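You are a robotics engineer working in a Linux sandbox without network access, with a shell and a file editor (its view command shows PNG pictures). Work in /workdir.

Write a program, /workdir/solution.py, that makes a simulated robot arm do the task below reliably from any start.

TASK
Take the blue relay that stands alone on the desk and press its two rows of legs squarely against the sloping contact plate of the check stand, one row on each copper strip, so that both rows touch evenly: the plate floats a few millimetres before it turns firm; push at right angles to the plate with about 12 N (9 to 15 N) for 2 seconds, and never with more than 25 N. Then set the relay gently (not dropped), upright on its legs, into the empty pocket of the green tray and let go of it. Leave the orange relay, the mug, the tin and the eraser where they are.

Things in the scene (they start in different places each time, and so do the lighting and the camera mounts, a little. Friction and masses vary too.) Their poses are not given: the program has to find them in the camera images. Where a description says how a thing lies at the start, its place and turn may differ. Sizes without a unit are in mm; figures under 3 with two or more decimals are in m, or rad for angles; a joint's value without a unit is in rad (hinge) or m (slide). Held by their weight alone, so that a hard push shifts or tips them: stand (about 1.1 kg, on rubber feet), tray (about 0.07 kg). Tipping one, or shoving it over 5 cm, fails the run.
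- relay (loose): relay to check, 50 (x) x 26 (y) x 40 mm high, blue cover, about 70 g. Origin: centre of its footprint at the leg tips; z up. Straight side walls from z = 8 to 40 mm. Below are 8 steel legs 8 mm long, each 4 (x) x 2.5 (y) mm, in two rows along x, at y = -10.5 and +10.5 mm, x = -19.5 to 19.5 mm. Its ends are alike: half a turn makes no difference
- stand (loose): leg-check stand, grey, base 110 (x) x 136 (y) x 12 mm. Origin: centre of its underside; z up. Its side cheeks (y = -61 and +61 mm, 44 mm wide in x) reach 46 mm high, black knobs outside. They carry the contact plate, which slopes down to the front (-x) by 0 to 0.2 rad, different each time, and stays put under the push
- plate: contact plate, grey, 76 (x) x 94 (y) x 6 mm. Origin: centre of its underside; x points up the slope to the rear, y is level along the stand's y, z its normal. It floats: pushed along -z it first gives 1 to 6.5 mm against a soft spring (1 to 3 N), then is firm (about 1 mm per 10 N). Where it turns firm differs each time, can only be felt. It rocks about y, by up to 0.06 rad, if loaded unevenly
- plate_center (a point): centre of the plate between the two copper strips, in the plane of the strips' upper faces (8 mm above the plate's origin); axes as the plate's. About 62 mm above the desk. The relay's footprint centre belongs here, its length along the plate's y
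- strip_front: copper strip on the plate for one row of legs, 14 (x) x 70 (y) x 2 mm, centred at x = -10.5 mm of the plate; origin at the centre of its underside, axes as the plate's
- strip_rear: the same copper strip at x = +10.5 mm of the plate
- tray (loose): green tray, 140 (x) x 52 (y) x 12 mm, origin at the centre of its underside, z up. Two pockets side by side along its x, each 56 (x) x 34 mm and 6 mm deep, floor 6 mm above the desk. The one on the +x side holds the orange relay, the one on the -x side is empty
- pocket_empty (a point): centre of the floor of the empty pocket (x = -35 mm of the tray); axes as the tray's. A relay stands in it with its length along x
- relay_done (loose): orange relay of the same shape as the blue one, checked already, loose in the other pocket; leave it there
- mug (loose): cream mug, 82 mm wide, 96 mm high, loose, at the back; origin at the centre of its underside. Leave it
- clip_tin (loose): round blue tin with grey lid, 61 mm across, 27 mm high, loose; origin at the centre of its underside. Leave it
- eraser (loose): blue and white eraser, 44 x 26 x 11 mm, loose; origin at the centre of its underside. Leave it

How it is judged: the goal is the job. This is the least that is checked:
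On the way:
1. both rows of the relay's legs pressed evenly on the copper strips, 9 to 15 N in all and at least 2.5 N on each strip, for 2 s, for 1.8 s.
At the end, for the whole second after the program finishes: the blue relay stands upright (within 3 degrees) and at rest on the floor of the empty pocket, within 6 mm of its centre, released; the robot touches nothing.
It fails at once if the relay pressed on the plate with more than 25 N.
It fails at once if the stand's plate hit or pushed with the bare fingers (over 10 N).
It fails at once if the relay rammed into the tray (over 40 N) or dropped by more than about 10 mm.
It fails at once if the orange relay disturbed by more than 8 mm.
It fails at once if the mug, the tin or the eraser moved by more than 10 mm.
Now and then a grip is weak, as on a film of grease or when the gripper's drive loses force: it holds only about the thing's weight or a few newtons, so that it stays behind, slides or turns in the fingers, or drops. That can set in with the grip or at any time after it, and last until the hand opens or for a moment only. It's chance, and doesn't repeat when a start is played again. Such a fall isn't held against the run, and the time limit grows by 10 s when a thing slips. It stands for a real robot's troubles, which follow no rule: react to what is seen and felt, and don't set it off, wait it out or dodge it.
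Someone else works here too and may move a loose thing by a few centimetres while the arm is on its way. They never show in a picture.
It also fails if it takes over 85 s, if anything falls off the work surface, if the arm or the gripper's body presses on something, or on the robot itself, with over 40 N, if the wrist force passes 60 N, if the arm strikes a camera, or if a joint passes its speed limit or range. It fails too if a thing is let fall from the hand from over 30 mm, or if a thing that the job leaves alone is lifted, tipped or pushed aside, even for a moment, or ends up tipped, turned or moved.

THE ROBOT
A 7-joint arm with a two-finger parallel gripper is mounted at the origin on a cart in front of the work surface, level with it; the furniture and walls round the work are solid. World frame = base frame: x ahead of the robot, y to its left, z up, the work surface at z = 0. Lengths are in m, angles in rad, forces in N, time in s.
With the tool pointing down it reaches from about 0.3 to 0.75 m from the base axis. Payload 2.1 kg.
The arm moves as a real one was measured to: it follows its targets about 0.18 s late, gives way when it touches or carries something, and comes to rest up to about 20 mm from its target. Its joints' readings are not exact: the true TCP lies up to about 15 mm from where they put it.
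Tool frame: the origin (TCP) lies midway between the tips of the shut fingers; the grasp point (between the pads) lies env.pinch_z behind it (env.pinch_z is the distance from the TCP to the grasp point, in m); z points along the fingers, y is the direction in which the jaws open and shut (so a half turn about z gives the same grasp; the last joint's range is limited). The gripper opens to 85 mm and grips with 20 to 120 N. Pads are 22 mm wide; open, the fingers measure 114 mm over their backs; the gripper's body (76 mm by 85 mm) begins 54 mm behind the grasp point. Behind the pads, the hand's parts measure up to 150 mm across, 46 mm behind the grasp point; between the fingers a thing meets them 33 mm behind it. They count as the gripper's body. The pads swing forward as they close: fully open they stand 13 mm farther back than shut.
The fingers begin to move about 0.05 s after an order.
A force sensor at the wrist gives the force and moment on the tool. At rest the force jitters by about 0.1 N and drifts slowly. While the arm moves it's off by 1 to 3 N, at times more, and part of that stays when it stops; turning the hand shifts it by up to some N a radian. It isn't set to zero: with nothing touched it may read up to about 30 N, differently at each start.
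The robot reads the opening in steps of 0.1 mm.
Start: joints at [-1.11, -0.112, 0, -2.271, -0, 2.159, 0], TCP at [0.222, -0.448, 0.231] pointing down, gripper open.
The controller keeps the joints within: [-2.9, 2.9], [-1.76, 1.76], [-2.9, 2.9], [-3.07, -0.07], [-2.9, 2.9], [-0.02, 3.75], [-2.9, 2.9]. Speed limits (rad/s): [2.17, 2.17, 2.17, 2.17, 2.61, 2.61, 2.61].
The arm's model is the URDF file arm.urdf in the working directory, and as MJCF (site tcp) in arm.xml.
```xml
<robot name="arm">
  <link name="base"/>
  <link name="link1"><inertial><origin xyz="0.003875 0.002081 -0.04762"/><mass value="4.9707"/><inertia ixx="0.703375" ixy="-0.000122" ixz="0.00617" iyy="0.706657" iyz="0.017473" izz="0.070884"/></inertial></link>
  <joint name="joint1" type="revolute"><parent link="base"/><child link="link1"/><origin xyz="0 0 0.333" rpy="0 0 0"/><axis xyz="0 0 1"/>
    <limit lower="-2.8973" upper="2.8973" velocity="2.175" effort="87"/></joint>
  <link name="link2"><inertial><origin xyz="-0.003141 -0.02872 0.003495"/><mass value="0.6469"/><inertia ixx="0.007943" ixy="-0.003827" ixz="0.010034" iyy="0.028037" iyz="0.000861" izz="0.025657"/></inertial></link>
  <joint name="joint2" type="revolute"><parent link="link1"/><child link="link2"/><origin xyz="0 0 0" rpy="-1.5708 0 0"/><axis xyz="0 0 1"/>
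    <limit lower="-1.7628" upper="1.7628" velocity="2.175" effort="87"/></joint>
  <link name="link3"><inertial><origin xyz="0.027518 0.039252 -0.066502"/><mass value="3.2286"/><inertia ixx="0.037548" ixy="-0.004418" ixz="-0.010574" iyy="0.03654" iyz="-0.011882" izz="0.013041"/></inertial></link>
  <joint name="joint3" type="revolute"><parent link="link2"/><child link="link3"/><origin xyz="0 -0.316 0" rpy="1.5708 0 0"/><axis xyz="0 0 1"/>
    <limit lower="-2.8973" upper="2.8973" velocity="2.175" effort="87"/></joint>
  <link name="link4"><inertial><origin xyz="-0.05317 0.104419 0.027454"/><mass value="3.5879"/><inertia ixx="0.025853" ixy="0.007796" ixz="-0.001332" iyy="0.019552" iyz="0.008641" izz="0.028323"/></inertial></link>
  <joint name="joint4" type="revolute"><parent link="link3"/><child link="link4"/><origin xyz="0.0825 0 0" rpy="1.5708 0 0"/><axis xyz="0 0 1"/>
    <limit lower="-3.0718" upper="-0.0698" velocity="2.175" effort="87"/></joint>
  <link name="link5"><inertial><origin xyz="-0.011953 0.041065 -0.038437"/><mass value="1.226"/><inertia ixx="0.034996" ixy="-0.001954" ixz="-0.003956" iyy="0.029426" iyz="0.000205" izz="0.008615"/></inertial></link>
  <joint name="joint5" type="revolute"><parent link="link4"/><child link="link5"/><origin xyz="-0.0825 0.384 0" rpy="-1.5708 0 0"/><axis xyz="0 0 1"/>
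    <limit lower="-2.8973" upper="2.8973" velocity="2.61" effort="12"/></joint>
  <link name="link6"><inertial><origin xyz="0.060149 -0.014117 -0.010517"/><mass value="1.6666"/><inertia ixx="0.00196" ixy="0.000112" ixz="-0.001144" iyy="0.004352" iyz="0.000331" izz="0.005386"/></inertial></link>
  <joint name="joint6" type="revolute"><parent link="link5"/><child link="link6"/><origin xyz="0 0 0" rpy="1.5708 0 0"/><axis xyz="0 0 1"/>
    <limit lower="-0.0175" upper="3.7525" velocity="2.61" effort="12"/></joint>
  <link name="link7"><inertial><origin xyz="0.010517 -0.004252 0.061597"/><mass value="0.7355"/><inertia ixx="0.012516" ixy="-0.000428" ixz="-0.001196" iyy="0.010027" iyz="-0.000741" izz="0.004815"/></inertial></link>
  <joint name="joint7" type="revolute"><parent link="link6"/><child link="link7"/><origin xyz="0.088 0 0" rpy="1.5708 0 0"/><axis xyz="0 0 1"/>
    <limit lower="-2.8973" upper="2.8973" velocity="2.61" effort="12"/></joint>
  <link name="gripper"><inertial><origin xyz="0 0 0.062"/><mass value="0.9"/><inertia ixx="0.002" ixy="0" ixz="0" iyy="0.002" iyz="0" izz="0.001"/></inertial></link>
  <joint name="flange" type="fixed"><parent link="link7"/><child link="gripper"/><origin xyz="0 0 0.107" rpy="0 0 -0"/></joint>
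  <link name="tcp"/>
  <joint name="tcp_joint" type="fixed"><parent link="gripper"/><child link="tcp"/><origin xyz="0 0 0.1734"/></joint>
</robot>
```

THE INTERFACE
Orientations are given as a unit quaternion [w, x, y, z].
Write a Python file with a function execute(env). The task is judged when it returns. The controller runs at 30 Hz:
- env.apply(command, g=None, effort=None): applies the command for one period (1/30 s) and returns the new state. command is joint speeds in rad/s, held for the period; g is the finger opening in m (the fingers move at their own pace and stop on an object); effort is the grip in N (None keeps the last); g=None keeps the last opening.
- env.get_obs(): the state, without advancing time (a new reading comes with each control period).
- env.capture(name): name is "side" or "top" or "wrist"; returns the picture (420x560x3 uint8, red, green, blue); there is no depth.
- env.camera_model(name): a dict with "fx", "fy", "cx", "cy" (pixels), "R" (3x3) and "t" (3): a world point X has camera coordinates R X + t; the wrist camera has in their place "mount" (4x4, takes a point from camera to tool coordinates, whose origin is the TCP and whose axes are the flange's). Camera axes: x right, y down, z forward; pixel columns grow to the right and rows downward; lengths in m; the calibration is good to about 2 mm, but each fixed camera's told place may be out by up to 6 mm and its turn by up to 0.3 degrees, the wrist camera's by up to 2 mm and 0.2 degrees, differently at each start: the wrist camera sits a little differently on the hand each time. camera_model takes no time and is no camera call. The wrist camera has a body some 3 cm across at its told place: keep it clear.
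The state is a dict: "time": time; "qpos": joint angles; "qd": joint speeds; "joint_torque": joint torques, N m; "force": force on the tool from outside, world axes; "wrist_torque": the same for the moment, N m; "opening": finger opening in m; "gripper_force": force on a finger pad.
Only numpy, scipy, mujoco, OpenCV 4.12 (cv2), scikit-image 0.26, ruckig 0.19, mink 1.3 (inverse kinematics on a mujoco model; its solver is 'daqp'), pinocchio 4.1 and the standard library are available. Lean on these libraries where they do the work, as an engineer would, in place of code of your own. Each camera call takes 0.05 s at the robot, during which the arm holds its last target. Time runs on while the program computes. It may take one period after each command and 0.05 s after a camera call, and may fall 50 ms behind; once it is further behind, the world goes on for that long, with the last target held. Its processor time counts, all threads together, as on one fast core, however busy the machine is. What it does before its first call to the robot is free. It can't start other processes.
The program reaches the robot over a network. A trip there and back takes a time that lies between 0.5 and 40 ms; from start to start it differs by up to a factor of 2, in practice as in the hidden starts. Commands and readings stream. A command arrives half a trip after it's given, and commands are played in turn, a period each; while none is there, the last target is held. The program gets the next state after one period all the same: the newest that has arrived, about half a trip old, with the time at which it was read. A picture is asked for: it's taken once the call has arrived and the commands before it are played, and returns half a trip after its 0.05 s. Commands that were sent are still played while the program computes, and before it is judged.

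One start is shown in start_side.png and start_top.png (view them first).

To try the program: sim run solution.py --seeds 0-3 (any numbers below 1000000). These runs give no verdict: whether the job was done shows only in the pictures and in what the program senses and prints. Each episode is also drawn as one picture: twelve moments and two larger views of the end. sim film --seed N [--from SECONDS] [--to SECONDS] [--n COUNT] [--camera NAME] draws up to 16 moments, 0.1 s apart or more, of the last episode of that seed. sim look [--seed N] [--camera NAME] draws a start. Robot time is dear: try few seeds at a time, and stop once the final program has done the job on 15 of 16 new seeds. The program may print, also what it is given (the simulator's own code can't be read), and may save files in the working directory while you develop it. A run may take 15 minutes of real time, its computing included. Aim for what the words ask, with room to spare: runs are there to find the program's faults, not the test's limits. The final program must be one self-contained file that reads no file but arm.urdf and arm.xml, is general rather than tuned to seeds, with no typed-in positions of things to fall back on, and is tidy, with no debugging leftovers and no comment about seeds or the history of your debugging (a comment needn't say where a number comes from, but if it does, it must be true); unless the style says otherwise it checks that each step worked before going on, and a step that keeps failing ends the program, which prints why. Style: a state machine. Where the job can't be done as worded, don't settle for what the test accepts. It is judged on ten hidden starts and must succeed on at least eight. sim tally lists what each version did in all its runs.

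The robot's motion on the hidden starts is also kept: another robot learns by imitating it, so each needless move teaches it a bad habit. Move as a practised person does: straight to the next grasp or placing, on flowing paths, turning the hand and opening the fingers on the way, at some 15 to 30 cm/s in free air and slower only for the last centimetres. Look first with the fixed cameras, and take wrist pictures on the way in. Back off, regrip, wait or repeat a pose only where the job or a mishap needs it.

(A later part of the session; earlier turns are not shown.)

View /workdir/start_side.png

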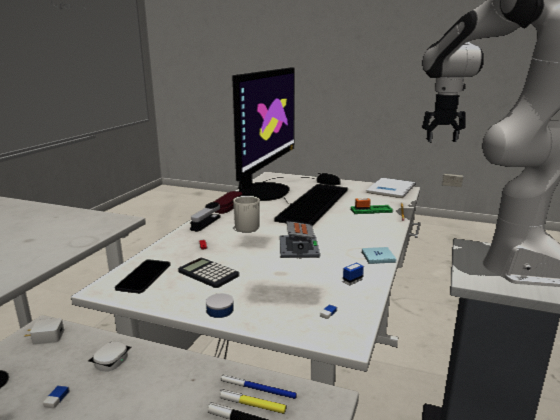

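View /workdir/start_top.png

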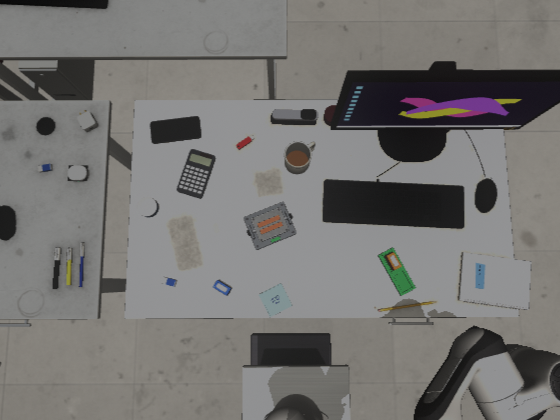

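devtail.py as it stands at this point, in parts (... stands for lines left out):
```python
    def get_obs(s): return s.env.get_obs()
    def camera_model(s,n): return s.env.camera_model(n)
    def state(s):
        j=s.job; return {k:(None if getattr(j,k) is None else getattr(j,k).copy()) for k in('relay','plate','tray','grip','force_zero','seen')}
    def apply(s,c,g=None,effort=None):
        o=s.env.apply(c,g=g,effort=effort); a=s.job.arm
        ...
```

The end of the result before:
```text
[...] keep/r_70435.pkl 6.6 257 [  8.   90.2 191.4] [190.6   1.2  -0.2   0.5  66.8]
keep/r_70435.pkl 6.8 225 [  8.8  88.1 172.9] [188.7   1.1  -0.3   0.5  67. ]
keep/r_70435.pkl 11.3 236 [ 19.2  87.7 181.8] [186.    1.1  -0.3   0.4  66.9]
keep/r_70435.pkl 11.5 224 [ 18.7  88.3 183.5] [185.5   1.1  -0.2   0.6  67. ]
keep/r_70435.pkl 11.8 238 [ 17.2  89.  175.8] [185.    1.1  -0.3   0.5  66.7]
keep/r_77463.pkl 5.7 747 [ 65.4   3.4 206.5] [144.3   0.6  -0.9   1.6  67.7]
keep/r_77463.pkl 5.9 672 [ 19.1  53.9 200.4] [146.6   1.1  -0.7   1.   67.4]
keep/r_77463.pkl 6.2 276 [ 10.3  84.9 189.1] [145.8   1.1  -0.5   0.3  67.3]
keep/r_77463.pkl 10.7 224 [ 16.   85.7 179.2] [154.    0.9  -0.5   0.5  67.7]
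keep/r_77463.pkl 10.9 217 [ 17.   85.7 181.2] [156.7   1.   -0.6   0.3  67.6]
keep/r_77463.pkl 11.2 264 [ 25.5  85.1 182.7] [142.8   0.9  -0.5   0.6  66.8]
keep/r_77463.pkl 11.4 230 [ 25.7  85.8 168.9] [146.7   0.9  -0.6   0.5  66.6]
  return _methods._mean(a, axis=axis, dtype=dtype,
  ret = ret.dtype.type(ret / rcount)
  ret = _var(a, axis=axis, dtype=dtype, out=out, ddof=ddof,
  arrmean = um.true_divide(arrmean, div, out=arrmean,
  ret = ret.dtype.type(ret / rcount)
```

```bash
cd /workdir; python3 - <<'E'
s=open('t13.py').read()
s=s.replace("g=x[7]*gs;","g=g0+x[7]*gs;").replace("def fit(v,e,T,h0,hs,gs,tol)","def fit(v,e,T,h0,hs,g0,gs,tol)")
s=s[:s.index("for par in")]+'''
near=np.array([o[6][0]<110 for o in O])
for par in((1,0,-.06,0,.4),(.8,0,-.06,0,.4),(1.2,0,-.06,0,.4),(1,0,-.06,0,.8),(1,0,-.06,.1,.5),(1,.3,-.06,.1,.5),(1,.7,-.06,.2,.5),(1,0,-.09,0,.5)):
    R=np.array([fit(o[2],o[3],o[5],*par) for o in O]);m={n:np.mean(R[(names==n)&near,0]) for n in set(names)};d=R[:,0]-[m[n] for n in names]
    print(par,'close %.1f far %.1f'%(d[close].std()*1e3,np.sqrt((d[~close&near]**2).mean())*1e3),'h %.2f res %.3f'%tuple(R[:,[1,3]].mean(0)),np.array([m[n] for n in sorted(m)])*1e3)
'''
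open('t13.py','w').write(s)
E
python3 t13.py
```

```text
(1, 0, -0.06, 0, 0.4) close nan far 9.0 h 1.00 res 0.068 [224.9  92.3 137.8 200.2  86.1  50.2  54.3 156.5 166.9 191.  148. ]
(0.8, 0, -0.06, 0, 0.4) close nan far 7.5 h 0.80 res 0.064 [220.4  92.4 137.5 199.6  86.2  51.1  53.5 156.4 167.2 190.1 147.7]
(1.2, 0, -0.06, 0, 0.4) close nan far 11.5 h 1.20 res 0.074 [230.1  94.4 138.2 201.5  86.   50.1  55.  156.5 167.8 191.5 147.8]
(1, 0, -0.06, 0, 0.8) close nan far 8.0 h 1.00 res 0.070 [222.5  97.2 139.2 203.3  86.7  51.3  55.1 156.8 168.5 190.1 146.9]
(1, 0, -0.06, 0.1, 0.5) close nan far 7.8 h 1.00 res 0.059 [222.3  89.4 137.8 197.8  87.5  51.3  53.5 157.2 165.4 188.5 148.2]
(1, 0.3, -0.06, 0.1, 0.5) close nan far 7.7 h 0.98 res 0.058 [221.9  89.7 137.8 197.9  87.5  51.4  53.4 157.1 165.6 188.5 148.3]
(1, 0.7, -0.06, 0.2, 0.5) close nan far 7.6 h 0.97 res 0.058 [221.6  89.9 137.9 197.8  87.9  51.6  53.6 157.2 165.9 187.8 148.2]
(1, 0, -0.09, 0, 0.5) close nan far 9.0 h 1.00 res 0.067 [222.8  87.8 137.9 197.5  84.1  47.6  53.4 157.4 165.  192.5 149.8]
numpy/_core/_methods.py:222: RuntimeWarning: Degrees of freedom <= 0 for slice
  ret = _var(a, axis=axis, dtype=dtype, out=out, ddof=ddof,
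numpy/_core/_methods.py:180: RuntimeWarning: invalid value encountered in divide
  arrmean = um.true_divide(arrmean, div, out=arrmean,
numpy/_core/_methods.py:214: RuntimeWarning: invalid value encountered in scalar divide
  ret = ret.dtype.type(ret / rcount)
```

```bash
cd /workdir; sed -i 's/>.5\*f: ft\*=.5\*f/>.15*f: ft*=.15*f/' t6.py; cat > t14.py <<'E'
from t6 import *
def one(a):
    seed,k,slip=a
    e,j=make(seed,**k);P=j.true['plate'];sl=[1e9,3.];
    e,j=make(seed,slip=sl,**k)
    with contextlib.redirect_stdout(io.StringIO()):
        j.reach();j.grasp();j.grip=np.linalg.inv(HAND_IN_RELAY);j.carry_to_plate();n0=len(e.log);t0=j.arm.time
        if slip: sl[:]=t0+slip[0],slip[1]
        try: j.press()
        except Mishap as m:
            j.settle(.5);return np.r_[j.st['slid']*1e3,j.arm.time-t0]
    t,p,F,M=map(np.array,zip(*e.log[n0:]));Fn=F@P[:3,:3];n=len(t)-12
    X=np.array([(p[i]+M[i].reshape(3,3)[:,2]*GRASP_HEIGHT-j.plate[:3,3])@P[:3,:3] for i in range(len(t))])*1e3;T=np.array([M[i].reshape(3,3)[:,2]@j.plate[:3,:2] for i in range(len(t))])*1e3
    if seed==0 and not k: plot(t,[('X',X[:,:2]),('z',X[:,2]),('tilt',T),('F',Fn)],'pics/P.png')
    return np.r_[X[n,:2],T[n],Fn[n],Fn[:,2].max(),t[-1]-t0,(Fn[:,2]>9).sum()/30]
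if __name__=='__main__':
    from multiprocessing import Pool
    K=(dict(),dict(fs=.85,trip=.03),dict(fs=1.2,load=3.8))
    X=np.array(Pool(4).map(one,[(s,k,None) for s in range(8) for k in K]));print('mean',X.mean(0));print('std ',X.std(0));print('max ',abs(X).max(0))
    for slip in((0,3),(0,.7),(0,6),(2.5,3),(2.5,.7)):
        X=[x for x in Pool(4).map(one,[(s,k,slip) for s in range(3) for k in K]) if len(x)==2];print(slip,len(X),np.array(X).T)
E
export OMP_NUM_THREADS=1; python3 t14.py
python3 - <<'E'
def sub(f,a,b,n=1):
    s=open(f).read(); assert a in s,(f,a); open(f,'w').write(s.replace(a,b))
A='part_a.py';B='part_b.py';C='part_c.py'
sub(A,'''STRIPS = Look([box((x - 7, -35, -2), (x + 7, 35, 0)) for x in (-10.5, 10.5)],''','''# The strips' shaded sides show only partly as copper, so they are modelled thinner than they are.
STRIPS = Look([box((x - 6.94, -34.94, -0.8), (x + 6.94, 34.94, 0)) for x in (-10.5, 10.5)],''')
sub(C,'0.004, self.slope_doubt, 0.1]','0.004, 0.1, 0.1]')
sub(C,'''            self.plate, self.seen["plate"] = found, self.arm.time
            self.slope_doubt = max(0.5 * self.slope_doubt, 0.02)
''','''            # One picture gives the slope less surely than the rest, so it is averaged.
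            self.slope_weight += 1
            change = turn_of(np.linalg.inv(self.plate) @ found)[1]
            self.plate = found @ pose(turn=(0, change / self.slope_weight - change, 0))
            self.seen["plate"] = self.arm.time
''')
sub(C,'self.slope_doubt = 0.1','self.slope_weight = 0.1     # in wrist pictures; the side view counts for little')
sub(B,'''        if self.push is None:
''','''        torque += jacobian.T @ self.push
        if self.steering:
''')
sub(B,'''        else:
            torque += jacobian.T @ self.push
''','')
sub(B,'self.push = None','self.push, self.steering = np.zeros(3), True')
sub(C,'''            felt = load > force
''','''            arm.push += 0.5 * (-P_F*np.clip(load, 0, force) * normal - arm.push)
            felt = load > force
''')
sub(C,'        arm.push, end = np.zeros(3), arm.time + 6\n','''        arm.halt()
        arm.push, arm.steering, end = -4.5 * normal, False, arm.time + 6
''')
sub(B,'''        self.ref[0, 2] = self.hand[2, 3]
''','''        axis = self.hand[:3, 2]
        self.ref[0, :3] += axis * (axis @ (self.hand[:3, 3] - self.ref[0, :3]))
''')
sub(B,"at the hand's present height and","level with the hand along its axis, and")
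sub(A,'DT = 1 / 30','DT = 1 / 30\nP_F=1')
E
sh mk.sh;  python3 t14.py
```

View /workdir/pics/P.png

```text
mean [ 1.3  0.5  4.4  1.5 -0.3  0.  12.1 12.1  3.7  2.2]
std  [0.4 0.7 0.5 2.  0.1 0.1 0.1 0.1 0.1 0. ]
max  [ 2.4  1.4  5.6  4.2  0.5  0.3 12.2 12.3  3.9  2.4]
(0, 3) 9 [[ 8.   8.9  8.   5.6  6.4  5.7  9.6 10.2  9.6]
 [ 1.9  2.   1.9  1.9  2.   1.9  1.9  1.9  2. ]]
(0, 0.7) 9 [[12.1 12.9 12.1 12.1 12.6 12.4 12.1 12.7 12.7]
 [ 1.8  1.8  1.8  1.8  1.8  1.8  1.8  1.8  1.8]]
(0, 6) 9 [[7.4 7.5 7.4 6.7 8.3 7.5 7.3 8.4 6.4]
 [2.1 2.1 2.1 2.2 2.2 2.2 2.  2.  2. ]]
(2.5, 3) 9 [[ 8.3 10.1  8.3  8.6 10.7  9.1  8.4 10.3  8.4]
 [ 3.   3.   3.   3.   3.   3.   3.   3.   3. ]]
(2.5, 0.7) 9 [[15.6 17.7 15.6 17.7 20.1 18.3 14.  16.4 14.1]
 [ 3.   3.   3.   3.   3.   3.   3.   3.   3. ]]
mean [ 0.5  0.3  2.   0.7 -0.   0.1 12.  12.1  3.6  2.3]
std  [0.4 0.5 0.7 1.3 0.1 0.2 0.1 0.1 0.1 0. ]
max  [ 2.   0.9  3.6  2.7  0.2  0.4 12.2 12.2  3.8  2.4]
(0, 3) 9 [[ 8.5  9.4  8.5  6.1  6.7  6.3  9.9 10.6 10.2]
 [ 1.7  1.8  1.7  1.7  1.8  1.8  1.7  1.7  1.7]]
(0, 0.7) 9 [[12.  12.3 12.  11.8 11.8 11.5 12.1 12.3 11.9]
 [ 1.7  1.7  1.7  1.7  1.7  1.7  1.7  1.8  1.7]]
(0, 6) 9 [[6.5 7.8 6.5 6.6 8.3 6.4 6.  7.7 6. ]
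 [1.9 1.9 1.9 2.  2.  2.  1.8 1.8 1.8]]
(2.5, 3) 9 [[ 8.3 10.2  8.3  8.5 10.7  8.7  8.3 10.3  8.3]
 [ 3.   3.   3.   3.   3.   3.   3.   3.   3. ]]
(2.5, 0.7) 9 [[15.5 17.8 15.5 17.5 20.  17.7 14.  16.3 14. ]
 [ 3.   3.   3.   3.   3.   3.   3.   3.   3. ]]
```

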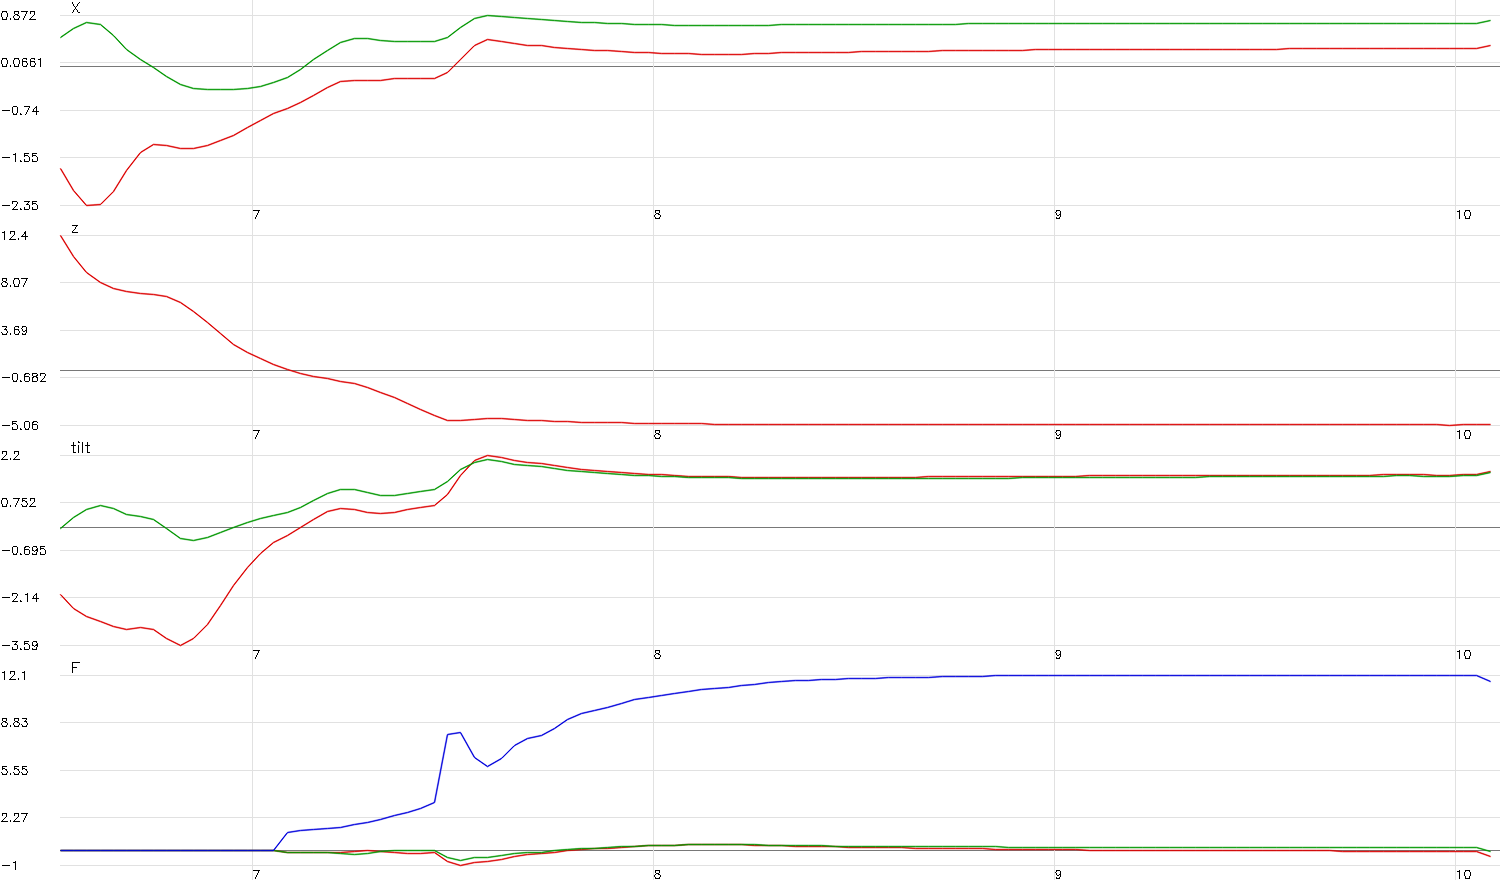

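```bash
cd /workdir; python3 - <<'E'
def sub(f,a,b,n=1):
    s=open(f).read(); assert a in s,(f,a); open(f,'w').write(s.replace(a,b))
A='part_a.py';B='part_b.py'
sub(A,'\nP_F=1','')
sub(A,'''def best_blob(''','''def relay_likeness(view, relay):
    """How well a relay in this pose explains the blue and the black in the picture, from 0 to 1."""
    def paint(points, value):
        corners = view.project(transform(relay, points)).round().astype(np.int32)
        cv2.fillConvexPoly(drawn, cv2.convexHull(corners), value)

    black, blue, label = 1, 2, 3
    drawn = np.zeros(view.rgb.shape[:2], np.uint8)
    cover, eye = box((-24.5, -12.6, 14), (24.5, 12.6, 40)), transform(np.linalg.inv(relay), view.eye)
    paint(box((-25, -13, 8), (25, 13, 40)), black)
    for axis, side in ((0, -1), (0, 1), (1, -1), (1, 1), (2, 1)):
        edge = np.max(side * cover[:, axis])
        if side * eye[axis] > edge:
            paint(cover[side * cover[:, axis] == edge], blue)
    if eye[2] > RELAY_SIZE[2]:
        paint(LABEL, label)
    around = cv2.dilate(drawn, np.ones((15, 15), np.uint8)) > 0
    is_blue = (view.mask(RELAY) > 0) & around
    is_black = view.hsv[:, :, 2][drawn == black] < 0.3 * view.brightness
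    right = np.sum(is_blue & (drawn == blue)) + 2 * np.sum(is_black)
    return right / max(np.sum(is_blue | (drawn == blue)) + 2 * len(is_black), 1)


def recognise_relay(view, covers):
    """The relay's pose in a wrist picture, on its legs, on a side or on an end; or None."""
    quarter = np.pi / 2
    lies = [pose(turn=(roll, 0, 0)) for roll in (0, quarter, -quarter)]
    lies += [pose(turn=(0, 0, k * quarter)) @ pose(turn=(0, quarter, 0)) for k in range(4)]
    best, best_likeness = None, 0.7
    for blob in view.blobs(RELAY, 0.025):
        points = view.outline([blob], RELAY, covers)[::3]
        if len(points) < 30 or blob.length > 0.1:
            continue
        for lie in lies:
            relay = blob.pose @ pose(0.025 * UP) @ lie @ pose(-COVER.mean(0))
            for tolerance, tilt in ((6.0, 0.001), (1.0, 0.05)):
                turn = np.abs(lie[2, :3]) * 0.5 + tilt
                relay = view.fit(RELAY.parts, points, relay, np.r_[[0.03] * 3, turn], tolerance)
            likeness = relay_likeness(view, relay)
            if likeness > best_likeness and transform(relay, RELAY_BODY)[:, 2].min() > -0.025:
                best, best_likeness = relay, likeness
    return best


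def best_blob(''')
sub(A,'''        rays, eye = rays @ self.to_world[:3, :3].T, self.to_world[:3, 3]
        return eye + rays * (height - eye[2]) / rays[:, 2:]''','''        rays = rays @ self.to_world[:3, :3].T
        return self.eye + rays * (height - self.eye[2]) / rays[:, 2:]''')
sub(A,'''        sample = image''','''        self.eye = self.to_world[:3, 3]
        sample = image''')
sub(A,'''        self.size = ''','''        self.brightness = grey.mean()
        self.size = ''')
sub(A,'''def box(low''','''def wrist_turn(hand):
    """The hand's yaw from the direction in which the arm reaches out to it."""
    return wrap(hand_coordinates(hand, 0.0)[5] - bearing(hand[:3, 3]))


def aim_at(hand):
    """The coordinates of a hand pose, with the yaw that keeps the last joint within half a turn."""
    return hand_coordinates(hand, bearing(hand[:3, 3]) + wrist_turn(hand))


def slanted_holds(relay):
    """Hand poses, in a toppled relay's frame, that serve both as it lies and once it stands."""
    axis = np.argmax(np.abs(relay[2, :2]))
    upward = np.sign(relay[2, axis]) * np.eye(3)[axis]
    tip = np.array([0, 0, 0.024]) + upward * (0.005 if axis == 0 else -0.003)
    for slant, camera_above in ((0.87, 1), (0.7, -1), (0.44, -1), (0.65, 1)):
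        hand = pose(tip)
        hand[:3, 2] = -np.cos(slant) * upward - np.sin(slant) * UP
        hand[:3, 0] = camera_above * (np.cos(slant) * UP - np.sin(slant) * upward)
        hand[:3, 1] = np.cross(hand[:3, 2], hand[:3, 0])
        yield hand


def box(low''')
sub(A,'''def wrap(''','''def bearing(point):
    return np.arctan2(point[1], point[0])


def distance(a, b):
    """Level distance between two poses."""
    return np.linalg.norm(a[:2, 3] - b[:2, 3])


def wrap(''')
sub(A,'''def distance(a, b):
    """Level distance between two poses."""
    return np.linalg.norm(a[:2, 3] - b[:2, 3])


def relay_likeness''','def relay_likeness')
sub(B,'''    def _solve_ik(self):
        self.tcp_task.set_target(mink.SE3.from_matrix(hand_pose(self.ref[0])))
        for _ in range(2):
            rate = mink.solve_ik(self.ik, [self.tcp_task, self.elbow_task], DT, "daqp", 1e-6,
                                 limits=self.limits)
            self.ik.integrate_inplace(rate, DT)
''','''    def _solve_ik(self, joints, coordinates):
        self.tcp_task.set_target(mink.SE3.from_matrix(hand_pose(coordinates)))
        for _ in range(2):
            rate = mink.solve_ik(joints, [self.tcp_task, self.elbow_task], DT, "daqp", 1e-6,
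                                 limits=self.limits)
            joints.integrate_inplace(rate, DT)

    def strain(self, hand):
        """The largest joint motion on the way to a hand pose; infinite if it can't be taken."""
        joints, steps = mink.Configuration(self.model, self.ik.q), []
        for coordinates in np.linspace(self.ref[0], aim_at(hand), 16):
            before = joints.q
            self._solve_ik(joints, coordinates)
            steps.append(np.abs(joints.q - before))
        low, high = self.model.jnt_range.T
        possible = (np.abs(self.forward(joints.q) - hand).max() < 0.01
                    and np.min(np.minimum(joints.q - low, high - joints.q)) > 0.12
                    and joints.q[3] < -0.7
                    and np.hypot(*self.data.body("link6").xpos[:2]) > 0.24)
        return np.max(steps) * len(steps) if possible else np.inf
''')
sub(B,'self._solve_ik()','self._solve_ik(self.ik, self.ref[0])')
sub(B,'''Move for one period towards self.goal, or lean with the force self.push if it is set."""''','''Move for one period towards self.goal, leaning with the force self.push.

        While self.steering is off, the corrections stay as they are and only the push changes.
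        """''')
sub(B,'''    def jolt(self):''','''    def run_for(self, seconds):
        end = self.time + seconds
        while self.time < end:
            self.step()

    def move_to(self, hand):
        """Go to a hand pose and come to rest there."""
        self.goal, self.yaw_rate, end = aim_at(hand), 1.0, self.time + 8
        while np.abs(self.ref[0] - self.goal).max() > 0.001 and self.time < end:
            self.step()

    def jolt(self):''')
sub(B,'''        self.goal, self.goal_speed = self.ref[0] + 0.3 * self.ref[1], np.zeros(3)
''','''        self.goal, self.goal_speed = self.ref[0] + 0.25 * self.ref[1], np.zeros(3)
''')
E
cat > part_c.py <<'E'


# ---------------------------------------------------------------- the job

class State(Enum):
    SURVEY = auto()
    REACH = auto()
    GRASP = auto()
    CARRY_TO_PLATE = auto()
    PRESS = auto()
    CARRY_TO_TRAY = auto()
    PLACE = auto()
    RELEASE = auto()
    DONE = auto()
    # Only after a mishap:
    SET_DOWN = auto()
    REGRIP = auto()
    SEARCH = auto()
    STAND_UP = auto()
    LOOK_AGAIN = auto()


class GiveUp(Exception):
    """The job can't go on."""


class Mishap(Exception):
    """A step went wrong; the job goes on in another state."""

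    def __init__(self, reason, state):
        super().__init__(reason)
        self.state = state


@dataclass(frozen=True)
class Funnel:
    """Heights above a goal down to which the hand may sink as it lines up with it."""
    clear: float        # safe anywhere near the goal
    gate: float         # passed only when lined up within the tolerance
    stop: float
    tolerance: float


ONTO_RELAY = Funnel(clear=0.07, gate=0.035, stop=0.0, tolerance=0.006)
ONTO_PLATE = Funnel(clear=0.03, gate=0.012, stop=0.007, tolerance=0.003)
INTO_POCKET = Funnel(clear=0.06, gate=0.014, stop=0.007, tolerance=0.003)


class Scene:
    """What is known of the things, kept up to date from the pictures."""

    def __init__(self, arm, cameras):
        self.arm, self.cameras = arm, cameras
        self.relay = None           # where the relay rests, or last rested if it is held
        self.plate = self.tray = None
        self.grip = None            # the relay in the tool frame, while it is held
        self.first_grip = None      # the same, as first seen on this leg of the way
        self.seen = {}              # when the wrist camera last saw each thing
        self.slope_weight = 0.1     # in wrist pictures; the side view counts for little

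    def view(self, name="wrist"):
        image, hand = self.arm.capture(name)
        return View(image, self.cameras[name], hand if name == "wrist" else None)

    def covers(self, view, held=True):
        """Shapes that hide part of a wrist picture."""
        shapes = finger_boxes(self.arm.obs["opening"])
        if held and self.grip is not None:
            shapes.append(transform(self.grip, RELAY_BODY))
        return [transform(view.hand, shape) for shape in shapes]

    def see(self, name, view):
        """Measure the relay, the plate or the tray in a wrist picture; False if it isn't seen."""
        found = {"relay": self._relay_in, "plate": self._plate_in, "tray": self._tray_in}[name](view)
        if found is not None:
            setattr(self, name, found)
            self.seen[name] = self.arm.time
        return found is not None

    def _relay_in(self, view):
        middle = self.relay @ pose(COVER.mean(0))
        vertical = np.abs(self.relay[2, :3]).round()
        blobs = [b for b in view.blobs(RELAY, middle[2, 3])
                 if distance(b.pose, middle) < 0.09 and view.in_frame(b.contour, 1).all()]
        for blob in sorted(blobs, key=lambda b: distance(b.pose, middle)):
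            found = view.track(RELAY, view.outline([blob], RELAY, self.covers(view)), self.relay,
                               spread=np.r_[0.01 - 0.005 * vertical, 0.001 + 0.1 * vertical],
                               drift=np.r_[0.05 - 0.045 * vertical, 0.001 + 0.5 * vertical])
            if found is not None and abs(found[2, 3] - self.relay[2, 3]) < 0.025:
                return found
        return None

    def _plate_in(self, view):
        blobs = [b for b in view.blobs(STRIPS, self.plate[2, 3])
                 if distance(b.pose, self.plate) < 0.085 and b.width < 0.021]
        if len(blobs) < 2 or not all(view.in_frame(b.contour, 1).all() for b in blobs):
            return None
        found = view.track(STRIPS, view.outline(blobs, STRIPS, self.covers(view)), self.plate,
                           spread=[0.01, 0.01, 0.004, 0.004, 0.1, 0.1],
                           drift=[0.05, 0.05, 0.005, 0.001, 0.001, 0.3])
        if found is None:
            return None
        # One picture gives the slope less surely than the rest, so it is averaged.
        self.slope_weight += 1
        change = turn_of(np.linalg.inv(self.plate) @ found)[1]
        return found @ pose(turn=(0, change / self.slope_weight - change, 0))

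    def _tray_in(self, view):
        blobs = [b for b in view.blobs(TRAY, self.tray[2, 3] + 0.012)
                 if distance(b.pose, self.tray) < 0.12 and b.width > 0.035]
        covers = self.covers(view) + [transform(self.tray, ORANGE_IN_TRAY)]
        found = view.track(TRAY, view.outline(blobs, TRAY, covers), self.tray,
                           spread=[0.01, 0.01, 0.004, 0.002, 0.002, 0.1],
                           drift=[0.05, 0.05, 0.005, 0.001, 0.001, 0.3])
        if found is None:
            return None
        ends_in_view = (view.in_frame(view.project(transform(found @ turn, TRAY_END))).all()
                        for turn in (np.eye(4), HALF_TURN)
                        if (found @ turn)[:3, 0] @ view.hand[:3, 0] > -0.3)
        return found if any(ends_in_view) else None

    def see_grip(self, view):
        """Measure the relay in the fingers; False if it is gone."""
        held = view.hand @ self.grip
        expected = view.project(transform(held, COVER))
        blobs = [b for b in view.blobs(RELAY, held[2, 3] + 0.033)
                 if outside(expected, b.contour).min() < 0]
        points = view.outline(blobs, RELAY, self.covers(view, held=False))
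        if len(points) < 30:
            return False
        if self.first_grip is not None and view.agreement(RELAY, held, points, 0.7) > 0.85:
            return True
        found = view.track(RELAY, points, held,
                           spread=[0.003, 0.003, 0.003, 0.001, 0.02, 0.004],
                           drift=[0.01, 0.002, 0.02, 0.001, 0.3, 0.002])
        if found is not None:
            self.grip = np.linalg.inv(view.hand) @ found
        if self.first_grip is None:
            self.first_grip = self.grip
        return self.grip[2, 3] < RELAY_SIZE[2] + 0.002

    def grip_has_moved(self):
        change = np.linalg.inv(self.first_grip) @ self.grip
        return np.linalg.norm(change[:3, 3]) > 0.003 or np.linalg.norm(turn_of(change)) > 0.06

    def grip_is_good(self):
        change = self.grip @ HAND_IN_RELAY
        return np.linalg.norm(change[:3, 3]) < 0.007 and np.linalg.norm(turn_of(change)) < 0.15

    def pocket(self):
        """Where the relay is to stand: turned so that the camera looks at the tray's empty end."""
        pocket = self.tray @ POCKET_IN_TRAY
        reachable = abs(wrist_turn(pocket @ HAND_IN_RELAY)) < MAX_WRIST_TURN
        return pocket if reachable else pocket @ HALF_TURN

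    def relay_is_in_pocket(self):
        offset = np.linalg.inv(self.pocket()) @ self.relay
        return np.hypot(*offset[:2, 3]) < 0.005 and offset[2, 3] < 0.004 and offset[2, 2] > 0.99

    def room_for(self, hand):
        """Level distance, up to 5 cm, between a slanted hand and the stand or the tray."""
        parts = transform(hand, np.array([[0, -0.05, -0.07], [0, 0.05, -0.07], [-0.085, 0, -0.14]]))
        gaps = [np.linalg.norm(parts[:, :2] - thing[:2, 3], axis=1).min() - 0.11
                for thing in (self.plate, self.tray)]
        return min(*gaps, 0.05)


class Job:
    """The state machine: each state is a method that returns the next state or raises a Mishap."""

    MAX_TRIES = 4

    def __init__(self, env):
        self.arm = Arm(env)
        self.scene = Scene(self.arm, {n: env.camera_model(n) for n in ("top", "side", "wrist")})
        self.free_spot = None       # where the relay stood at first
        self.on_plate = None        # the relay in the plate's frame, for the push
        self.leaving = False        # the held relay is still above the place it was lifted from
        self.pressed = False
        self.force_zero = np.zeros(3)

    def run(self):
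        state, failures = State.SURVEY, dict.fromkeys(State, 0)
        try:
            while state is not State.DONE:
                if self.arm.time > TIME_LIMIT:
                    raise GiveUp("out of time")
                self.report(state.name)
                try:
                    state = getattr(self, state.name.lower())()
                except Mishap as mishap:
                    self.report(f"  {mishap}")
                    failures[state] += 1
                    if failures[state] >= self.MAX_TRIES:
                        raise GiveUp(f"{state.name} keeps failing: {mishap}") from mishap
                    state = mishap.state
            self.report("done: the relay is checked and stands in the pocket")
        except GiveUp as reason:
            self.arm.brake()
            self.arm.run_for(0.5)
            self.report(f"stopped: {reason}")

    def report(self, text):
        print(f"{self.arm.time:5.1f} s  {text}")

    def next_leg(self):
        if self.scene.grip is None:
            return State.REACH
        return State.CARRY_TO_TRAY if self.pressed else State.CARRY_TO_PLATE

    # ------------------------------------------------------------ motions

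    def easiest_turns(self, *places):
        """No turn or half a turn for each place on the way to the pocket: the least wrist work."""
        def effort(turns):
            hands = [p @ t @ HAND_IN_RELAY for p, t in zip(places, turns)]
            wrist = np.array([wrist_turn(h) for h in hands + [self.scene.pocket() @ HAND_IN_RELAY]])
            steps = np.abs(np.diff(np.r_[self.arm.ref[0, 5] - bearing(self.arm.ref[0]), wrist]))
            # A turn costs less on a long way, where there is time for it.
            steps[0] *= 0.5 + 0.05 / (distance(self.arm.hand, hands[0]) + 0.02)
            return steps.sum() + 100 * np.sum(np.abs(wrist) > MAX_WRIST_TURN)

        return min(itertools.product((np.eye(4), HALF_TURN), repeat=len(places)), key=effort)

    def approach(self, name, goal, funnel, lift, normal=UP):
        """Fly to the hand pose goal() and sink along the normal, watching the named thing.

        The hand rises by lift before it travels, and sinks as the travel ends.
        """
        arm, scene = self.arm, self.scene
        end, pictured, waited = arm.time + 10, -np.inf, 0.0
        depart = arm.ref[0, 2] + lift
        arm.yaw_rate = arm.yaw_rate_to(aim_at(goal()))
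        arm.tool_forces.clear()
        scene.seen.pop(name, None)
        while True:
            hand = goal()
            aim = aim_at(hand)
            now = hand_coordinates(arm.hand, aim[5])
            height = arm.ref[0, 2] - aim[2]
            aim[:2] += normal[:2] / normal[2] * np.clip(height, 0, funnel.clear)
            away = np.linalg.norm(now[:2] - aim[:2])
            miss = away + 0.04 * np.linalg.norm(now[3:] - aim[3:])
            fresh = arm.time - scene.seen.get(name, -np.inf) < 1.0
            below_hand = GRASP_HEIGHT if scene.grip is None else scene.grip[2, 3]
            cruise = max(CARRY_HEIGHT + below_hand - aim[2], funnel.clear)
            safe = cruise if away > 0.06 else funnel.clear if miss > 0.02 else funnel.gate
            tolerance = funnel.tolerance * (2 if height < funnel.gate - 0.002 else 1)

            lined_up = fresh and miss < tolerance
            if lined_up:
                floor = funnel.stop
            elif waited > 0.4:
                # The goal is not to be seen: bring the camera over it.
                floor = cruise + 0.04
                aim[:2] += 0.05 * hand[:2, 0]
            elif miss > 0.02 and arm.ref[0, 2] < min(depart, aim[2] + safe - 0.003):
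                floor, aim = safe, arm.goal
            elif miss < 0.02 and height < funnel.gate and not fresh:
                floor, aim = height, arm.goal
            else:
                depart = -np.inf
                floor = min(funnel.gate + 0.15 * max(arm.travel_time - 0.3, 0), cruise + 0.15 * away)
                coast = height + 0.2 * min(arm.ref[1, 2], 0)
                floor = min(max(floor, funnel.gate if fresh else funnel.clear), max(coast, safe))
                if not fresh and away > 0.06:
                    # Aim a little short of an unseen goal, so that a correction needs no U-turn.
                    aim[:2] += 0.025 * (now[:2] - aim[:2]) / away
            arm.goal = np.r_[aim[:2], hand[2, 3] + floor, aim[3:]]
            if lined_up and abs(height - floor) < 0.002:
                return

            near, before = away < 0.14, arm.time
            pause = 0.08 if near and not fresh else 0.15
            if (near or scene.grip is not None) and arm.time - pictured > pause:
                view, pictured = scene.view(), arm.time
                if scene.grip is not None:
                    self.check_grip(view)
                if near:
                    scene.see(name, view)
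            else:
                arm.step()
            waited = 0.0 if fresh else waited + (arm.time - before) * (waited > 0 or miss < 0.02)
            self.check_way(name, lost=waited > 2.5 or arm.time > end)

    def check_grip(self, view):
        scene = self.scene
        if not scene.see_grip(view) or self.arm.obs["opening"] < EMPTY_OPENING:
            raise Mishap("the relay is no longer in the fingers", State.SEARCH)
        self.leaving = self.leaving and distance(view.hand, scene.relay) < 0.03
        if self.leaving and (scene.grip_has_moved() or not scene.grip_is_good()):
            raise Mishap("the relay slips as it is lifted", State.SET_DOWN)

    def check_way(self, name, lost):
        arm, empty = self.arm, self.scene.grip is None
        if not empty and arm.obs["opening"] < EMPTY_OPENING:
            raise Mishap("the fingers have shut on nothing", State.SEARCH)
        if arm.ref[1, 2] < 0 and arm.jolt() > 12:
            arm.halt()
            arm.goal[2] += 0.03
            arm.run_for(0.5)
            raise Mishap(f"the hand met something on its way to the {name}",
                         State.SEARCH if empty else self.next_leg())
        if lost:
            raise Mishap(f"the {name} is not where it was thought to be",
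                         State.SEARCH if empty else State.LOOK_AGAIN)

    def sunk(self, spot):
        """How far the leg tips are beyond a spot, if the grip has held."""
        return (spot[:3, 3] - (self.arm.hand @ self.scene.grip)[:3, 3]) @ spot[:3, 2]

    def creep(self, spot, force, depth):
        """Sink along the spot's normal until the force is felt (True) or the depth is reached.

        The force sensor is zeroed over the last free millimetres. The arm leans against
        what it feels, so that the load doesn't push it off its line.
        """
        arm, normal = self.arm, spot[:3, 2]
        arm.goal_speed = -CREEP * normal
        self.force_zero = arm.force(4)
        end, felt = arm.time + 4, False
        while not felt and self.sunk(spot) < depth and arm.time < end:
            arm.step()
            load = (arm.force(2) - self.force_zero) @ normal
            if self.sunk(spot) < -0.001 and load < 1.5:
                self.force_zero, load = arm.force(7), 0.0
            arm.push += 0.5 * (-np.clip(load, 0, force) * normal - arm.push)
            felt = load > force
        arm.halt()
        return felt

    def shut_fingers(self, width):
        """Close until the fingers stop; False unless they stop on something of that width."""
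        arm = self.arm
        arm.opening, end = 0.0, arm.time + 1.5
        openings = deque(maxlen=3)
        while arm.time < end:
            arm.step()
            openings.append(arm.obs["opening"])
            if len(openings) == 3 and np.ptp(openings) < 0.0005 and openings[-1] < width + 0.008:
                break
        return abs(arm.obs["opening"] - width) < 0.004

    def open_fingers(self, width=RELAY_SIZE[1]):
        arm, scene = self.arm, self.scene
        if scene.grip is not None:
            scene.relay, scene.grip = arm.hand @ scene.grip, None
        arm.opening, end = width + OPEN_MARGIN, arm.time + 2
        while arm.obs["opening"] < width + 0.008:
            arm.step()
            if arm.time > end:
                raise GiveUp("the fingers do not open")

    def hover(self, point):
        """Rise, then hold the hand high and upright above a point."""
        arm = self.arm
        arm.brake()
        arm.goal[2] = HOVER_HEIGHT
        while arm.ref[0, 2] < CARRY_HEIGHT:
            arm.step()
        turn = np.clip(arm.ref[0, 5] - bearing(arm.ref[0]), -2, 2)
        scale = np.clip(np.hypot(*point[:2]), 0.33, 0.7) / np.hypot(*point[:2])
        arm.move_to(hand_pose([*(scale * point[:2]), HOVER_HEIGHT, 0, 0, bearing(point) + turn]))
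        arm.run_for(0.1)

    def clear_the_view(self):
        """Swing the arm out of the top camera's view of the place that it is over."""
        side = bearing(self.arm.ref[0])
        side -= np.copysign(1.0, side)
        self.hover(0.35 * np.array([np.cos(side), np.sin(side)]))

    # ------------------------------------------------------------ the states of the job

    def survey(self):
        scene = self.scene
        top, side = scene.view("top"), scene.view("side")
        found = {"relay": survey_relay(top), "plate": survey_plate(top, side),
                 "tray": survey_tray(top)}
        for name, place in found.items():
            if place is None:
                raise Mishap(f"the {name} is not to be seen", State.SURVEY)
        scene.relay, scene.plate, scene.tray = found.values()
        return State.REACH

    def reach(self):
        scene = self.scene
        self.arm.opening = RELAY_SIZE[1] + OPEN_MARGIN
        stops = [scene.relay] if self.pressed else [scene.relay, scene.plate @ RELAY_IN_PLATE]
        scene.relay = scene.relay @ self.easiest_turns(*stops)[0]
        self.approach("relay", lambda: scene.relay @ HAND_IN_RELAY, ONTO_RELAY, lift=0.05)
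        if self.free_spot is None:
            self.free_spot = scene.relay[:3, 3]
        return State.GRASP

    def grasp(self):
        scene = self.scene
        if not self.shut_fingers(RELAY_SIZE[1]):
            raise Mishap("the fingers did not close on the relay", State.SEARCH)
        # The pads centre the relay and square it up; only its pitch stays as it was.
        seen = np.linalg.inv(self.arm.hand) @ scene.relay
        pitch = turn_of(seen @ POINT_DOWN)[1]
        scene.grip = pose(seen[:3, 3] * (1, 0, 1), (0, pitch, 0)) @ POINT_DOWN
        scene.first_grip, self.leaving = None, True
        return self.next_leg()

    def carry_to_plate(self):
        scene = self.scene
        self.on_plate = RELAY_IN_PLATE @ self.easiest_turns(scene.plate @ RELAY_IN_PLATE)[0]
        self.approach("plate", lambda: scene.plate @ self.on_plate @ np.linalg.inv(scene.grip),
                      ONTO_PLATE, lift=0.025, normal=scene.plate[:3, 2])
        scene.relay = scene.plate @ self.on_plate
        if not scene.grip_is_good():
            raise Mishap("the relay has slipped too far to be pressed", State.SET_DOWN)
        return State.PRESS

    def press(self):
        arm, spot = self.arm, self.scene.relay
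        normal = spot[:3, 2]
        if not self.creep(spot, FIRM_FORCE, 0.010):
            raise Mishap("the plate does not turn firm: the relay slides", State.REGRIP)
        arm.push, arm.steering = -FIRM_FORCE * normal, False
        firm_at, peak, held, end = self.sunk(spot), 0.0, 0.0, arm.time + 6
        while held < PRESS_TIME:
            error = PRESS_FORCE * normal - (arm.force(2) - self.force_zero)
            along = (error @ normal) * normal
            arm.push -= DT * (3.0 * along + 2.0 * (error - along))
            arm.step()
            load = (arm.force() - self.force_zero) @ normal
            peak = max(peak, load)
            if not peak - 4.5 < load < 18 or self.sunk(spot) > firm_at + 0.003 or arm.time > end:
                arm.halt()
                raise Mishap(f"the push does not hold ({load:.1f} N)", State.REGRIP)
            held = held + DT if abs(load - PRESS_FORCE) < 2 else 0.0
        self.report(f"  pressed with {(arm.force(12) - self.force_zero) @ normal:.1f} N")
        full = arm.push
        for share in (0.75, 0.5, 0.25):
            arm.push = share * full
            arm.step()
        arm.halt()
        self.pressed, self.leaving, self.scene.first_grip = True, True, None
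        return State.CARRY_TO_TRAY

    def carry_to_tray(self):
        scene = self.scene
        self.approach("tray", lambda: scene.pocket() @ np.linalg.inv(scene.grip), INTO_POCKET,
                      lift=0.012)
        return State.PLACE

    def place(self):
        pocket = self.scene.pocket()
        self.leaving = False
        felt = self.creep(pocket, TOUCH_FORCE, 0.007)
        if not felt or self.sunk(pocket) < -0.003:
            self.check_grip(self.scene.view())
            if self.sunk(pocket) < -0.003:
                raise Mishap("the relay has not reached the pocket's floor", State.CARRY_TO_TRAY)
        return State.RELEASE

    def release(self):
        arm, scene = self.arm, self.scene
        self.open_fingers()
        arm.goal[2] += 0.07
        arm.run_for(0.55)
        view = scene.view()
        scene.see("tray", view)
        if not scene.see("relay", view):
            raise Mishap("the relay is not where it was put", State.SEARCH)
        if not scene.relay_is_in_pocket():
            raise Mishap("the relay does not stand in the middle of the pocket", State.REACH)
        arm.run_for(0.25)
        return State.DONE

    # ------------------------------------------------------------ the states after a mishap

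    def set_down(self):
        """Lower the slipping relay onto the place below it."""
        arm, scene = self.arm, self.scene
        self.leaving, end = False, arm.time + 4
        while arm.time < end:
            arm.goal = aim_at(scene.relay @ np.linalg.inv(scene.grip))
            view = scene.view()
            self.check_grip(view)
            if (np.linalg.inv(scene.relay) @ view.hand @ scene.grip)[2, 3] < 0.002:
                arm.brake()
                return State.REGRIP
            arm.step()
        raise Mishap("the relay does not come down", State.SET_DOWN)

    def regrip(self):
        """Open the fingers round the resting relay, to take it afresh."""
        self.arm.run_for(0.15)
        self.scene.see_grip(self.scene.view())
        self.open_fingers()
        return State.REACH

    def search(self):
        """Find the relay: between the fingers, below the hand, or else with the top camera."""
        arm, scene = self.arm, self.scene
        arm.brake()
        scene.grip = None
        self.open_fingers()
        if scene.relay[2, 2] > 0.9 and scene.see("relay", scene.view()):
            return State.REACH
        self.hover(arm.goal[:3] + 0.04 * arm.hand[:3, 0])
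        view = scene.view()
        found = recognise_relay(view, scene.covers(view))
        if found is None:
            self.clear_the_view()
            rough = survey_relay(scene.view("top"))
            if rough is not None:
                self.hover(rough[:3, 3] + 0.04 * arm.hand[:3, 0])
                view = scene.view()
                found = recognise_relay(view, scene.covers(view))
        if found is None:
            raise Mishap("the relay is not to be seen", State.SEARCH)
        scene.relay = found
        if self.pressed and scene.relay_is_in_pocket():
            return State.DONE
        return State.REACH if found[2, 2] > 0.7 else State.STAND_UP

    def stand_up(self):
        """Take the toppled relay with a slanted hand and stand it on its legs on the free spot."""
        arm, scene = self.arm, self.scene

        def cost(hand):
            return arm.strain(hand) - 60 * scene.room_for(hand)

        width = RELAY_SIZE[np.argmin(np.abs(scene.relay[2, :2]))]
        hold = min(slanted_holds(scene.relay), key=lambda h: cost(scene.relay @ h))
        spots = [pose(self.free_spot, (0, 0, yaw)) for yaw in np.arange(0, 2 * np.pi, np.pi / 6)]
        if np.isinf(cost(scene.relay @ hold)):
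            raise GiveUp("the toppled relay lies where the hand can't take it")
        arm.opening = width + OPEN_MARGIN
        self.approach("relay", lambda: scene.relay @ hold, ONTO_RELAY, lift=0.05)
        if not self.shut_fingers(width):
            raise Mishap("the fingers did not close on the relay", State.SEARCH)
        grip = np.linalg.inv(arm.hand) @ scene.relay
        spot = min(spots, key=lambda s: cost(s @ hold))
        above = pose(CARRY_HEIGHT * UP)
        for hand in (above @ arm.hand, above @ spot @ np.linalg.inv(grip),
                     pose(0.015 * UP) @ spot @ np.linalg.inv(grip)):
            arm.move_to(hand)
            if arm.obs["opening"] < width - 0.006:
                raise Mishap("the fingers have shut on nothing", State.SEARCH)
        scene.grip = grip
        self.creep(spot, TOUCH_FORCE, 0.012)
        self.open_fingers(width)
        scene.relay = pose(scene.relay[:3, 3], (0, 0, yaw_of(scene.relay)))
        return State.REACH

    def look_again(self):
        """Find the stand and the tray afresh with the fixed cameras."""
        scene = self.scene
        self.leaving = False
        self.clear_the_view()
        top, side = scene.view("top"), scene.view("side")
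        plate, tray = survey_plate(top, side), survey_tray(top)
        if (tray if self.pressed else plate) is None:
            raise Mishap("the goal is not to be seen", State.LOOK_AGAIN)
        if self.pressed:
            scene.tray = tray
        else:
            scene.plate, scene.slope_weight = plate, 0.1
        return self.next_leg()


def execute(env):
    Job(env).run()
E
python3 - <<'E'
def sub(f,a,b,n=1):
    s=open(f).read(); assert a in s,(f,a); open(f,'w').write(s.replace(a,b))
A='part_a.py';B='part_b.py'
sub(A,'PRESS_FORCE, PRESS_TIME = 12.0, 2.1','TOUCH_FORCE, FIRM_FORCE, PRESS_FORCE = 2.5, 4.5, 12.0\nPRESS_TIME = 2.1')
sub(A,"OPEN_MARGIN = 0.032         # the jaws open by this much more than the thing's width","HOVER_HEIGHT = 0.19         # TCP above the desk, to look for a lost relay\nOPEN_MARGIN = 0.032         # the jaws open by this much more than the thing's width\nEMPTY_OPENING = 0.02")
sub(B,'''    def jolt(self):''','''    def yaw_rate_to(self, aim):
        """A rate of turn that keeps the last joint's speed moderate while the arm swings too."""
        turn, swing = aim[5] - self.ref[0, 5], bearing(aim) - bearing(self.ref[0])
        return np.clip(1.5 * abs(turn) / (abs(turn - swing) + 1e-3), 1.0, 1.5)

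    def jolt(self):''')
sub('devtail.py',"j=s.job; return {k:(None if getattr(j,k) is None else getattr(j,k).copy()) for k in('relay','plate','tray','grip','force_zero','seen')}","j=s.job.scene; return dict({k:(None if getattr(j,k) is None else getattr(j,k).copy()) for k in('relay','plate','tray','grip','seen')},force_zero=s.job.force_zero.copy())")
E
cat > hook.py <<'E'

_see_grip=Scene.see_grip
def _sg(s,v):
    g=s.grip; ok=_see_grip(s,v)
    if not ok or np.abs(s.grip-g)[:3,3].max()>.0015: print('        %.2f grip'%s.arm.time,ok,(np.r_[s.grip[:3,3],turn_of(s.grip@POINT_DOWN)]*1e3).round(1),'pad force %.0f'%s.arm.obs['gripper_force'],s.arm.obs['opening'])
    return ok
Scene.see_grip=_sg
class Measured(Job):
    def report(j,text):
        super().report(text); s=j.scene; six=lambda T:(np.r_[T[:3,3],turn_of(T)]*1e3).round(1)
        if 'pressed with' in text:
            v=s.view(); B=[b for b in v.blobs(STRIPS,s.plate[2,3]) if distance(b.pose,s.plate)<.085 and b.width<.021]
            P=v.fit(STRIPS.parts,v.outline(B,STRIPS,s.covers(v)),s.plate@pose((0,0,-.004)),[.01,.01,.01,.004,.2,.1],1.); P=v.fit(STRIPS.parts,v.outline(B,STRIPS,s.covers(v)),P,[.01,.01,.01,.002,.2,.1])
            print('        slope %.3f n=%d'%(np.arcsin(s.plate[2,0]),s.slope_weight),'plate moved',six(np.linalg.inv(s.plate)@P),'relay in plate',six(np.linalg.inv(P)@v.hand@s.grip@np.linalg.inv(j.on_plate)))
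        if 'done' in text: print('        in pocket',six(np.linalg.inv(s.pocket())@s.relay))
JOB=Measured
E
cat > exp3.py <<'E'

class Exp(Measured):
    """lets the relay fall once on the way, to exercise the recovery"""
    dropped=False
    def check_way(s,name,lost):
        if not s.dropped and name==WHERE and distance(s.arm.hand,s.scene.relay)>DIST:
            s.dropped=True; print('   TEST DROP'); s.arm.opening=.04; s.arm.run_for(.2); s.arm.opening=0
        super().check_way(name,lost)
JOB=Exp
E
sh mk.sh; (cat dev.py exp3.py; echo "WHERE='plate';DIST=.06") > dev1.py; sim run dev1.py --seeds 3-6 | grep -v drawn
```

```text
seed 3: ran (34.96 s, 0.56 s of it while the program computed)
  peaks (forces smoothed over 0.04 s; joint_speed as a share of its limit): {'wrist_N': 11.72, 'joint_speed': 0.65}; upsets: ['relay was moved 25 mm at 0.7 s']
  printed:
      0.0 s  SURVEY
      0.2 s  REACH
      2.3 s  GRASP
      2.7 s  CARRY_TO_PLATE
       TEST DROP
      4.1 s    the fingers have shut on nothing
      4.1 s  SEARCH
     10.1 s    the relay is not to be seen
     10.1 s  SEARCH
     11.1 s  STAND_UP
     19.3 s  REACH
     22.3 s  GRASP
     22.6 s  CARRY_TO_PLATE
     25.4 s  PRESS
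     29.0 s    pressed with 12.0 N
            slope 0.048 n=4 plate moved [-0.5  0.1 -5.6 -0.  13.8  1. ] relay in plate [  0.9  -0.1  -0.9   1.1 -14.5  -0.2]
     29.2 s  CARRY_TO_TRAY
     32.0 s  PLACE
     32.5 s  RELEASE
     33.5 s  done: the relay is checked and stands in the pocket
            in pocket [ 0.2  0.3  1.8 -0.4 -0.7 -9.5]
    d/r_66803.pkl
seed 4: ran (30.45 s, 0.17 s of it while the program computed)
  peaks (forces smoothed over 0.04 s; joint_speed as a share of its limit): {'wrist_N': 11.25, 'joint_speed': 0.81}
  printed:
      0.0 s  SURVEY
      0.2 s  REACH
      4.3 s  GRASP
      4.6 s  CARRY_TO_PLATE
            4.71 grip True [ -0.2   0.4  16.8  -0.4 -10.   -4.3] pad force 61 0.024624
       TEST DROP
            5.99 grip False [ -0.2   0.4  16.8  -0.4 -10.   -4.3] pad force 0 0.03534
      6.0 s    the relay is no longer in the fingers
      6.0 s  SEARCH
      6.9 s  STAND_UP
     15.7 s  REACH
     18.2 s  GRASP
     18.5 s  CARRY_TO_PLATE
     20.6 s  PRESS
     24.2 s    pressed with 12.1 N
            slope 0.150 n=5 plate moved [ -0.6  -0.3  -5.9   0.  -15.7   0.7] relay in plate [ 0.5  0.5 -1.1  0.2 16.3 -0.2]
     24.4 s  CARRY_TO_TRAY
     27.5 s  PLACE
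     28.0 s  RELEASE
     29.1 s  done: the relay is checked and stands in the pocket
            in pocket [ 0.6 -0.3  1.1 -0.  -1.8 -1.4]
    d/r_69693.pkl
seed 5: ran (31.37 s, 0.24 s of it while the program computed)
  peaks (forces smoothed over 0.04 s; joint_speed as a share of its limit): {'wrist_N': 11.66, 'joint_speed': 0.74}
  printed:
      0.0 s  SURVEY
      0.2 s  REACH
      3.9 s  GRASP
      4.3 s  CARRY_TO_PLATE
            4.35 grip True [  0.1  -0.1  16.7  -0.3 -18.2  -2.1] pad force 61 0.024624
       TEST DROP
      5.7 s    the fingers have shut on nothing
      5.7 s  SEARCH
      6.9 s  STAND_UP
     15.8 s  REACH
     18.7 s  GRASP
     19.0 s  CARRY_TO_PLATE
     21.6 s  PRESS
     25.1 s    pressed with 12.1 N
            slope 0.048 n=6 plate moved [-0.7  0.3 -6.1 -0.   3.2  1.3] relay in plate [ 0.7  0.7 -0.7  1.4 -2.5  0.1]
     25.3 s  CARRY_TO_TRAY
     28.4 s  PLACE
     28.9 s  RELEASE
     30.0 s  done: the relay is checked and stands in the pocket
            in pocket [ 0.1 -1.   2.3 -1.9 -1.4 -7.9]
    d/r_68119.pkl
seed 6: ran (34.89 s, 0.22 s of it while the program computed)
  peaks (forces smoothed over 0.04 s; joint_speed as a share of its limit): {'wrist_N': 11.43, 'joint_speed': 0.58}
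  printed:
      0.0 s  SURVEY
      0.2 s  REACH
      2.5 s  GRASP
      2.9 s  CARRY_TO_PLATE
       TEST DROP
      4.2 s    the fingers have shut on nothing
      4.2 s  SEARCH
     10.6 s  STAND_UP
     18.8 s  REACH
     22.0 s  GRASP
     22.4 s  CARRY_TO_PLATE
     25.6 s  PRESS
     29.1 s    pressed with 12.0 N
            slope 0.217 n=3 plate moved [-0.9 -0.2 -4.5  0.  -0.6  1.7] relay in plate [ 1.   0.4 -0.5  0.   0.3 -1.3]
     29.3 s  CARRY_TO_TRAY
     31.9 s  PLACE
     32.5 s  RELEASE
     33.5 s  done: the relay is checked and stands in the pocket
            in pocket [ 0.8 -0.3  2.2  0.6 -0.6 -1.3]
    d/r_36085.pkl
4 run
```

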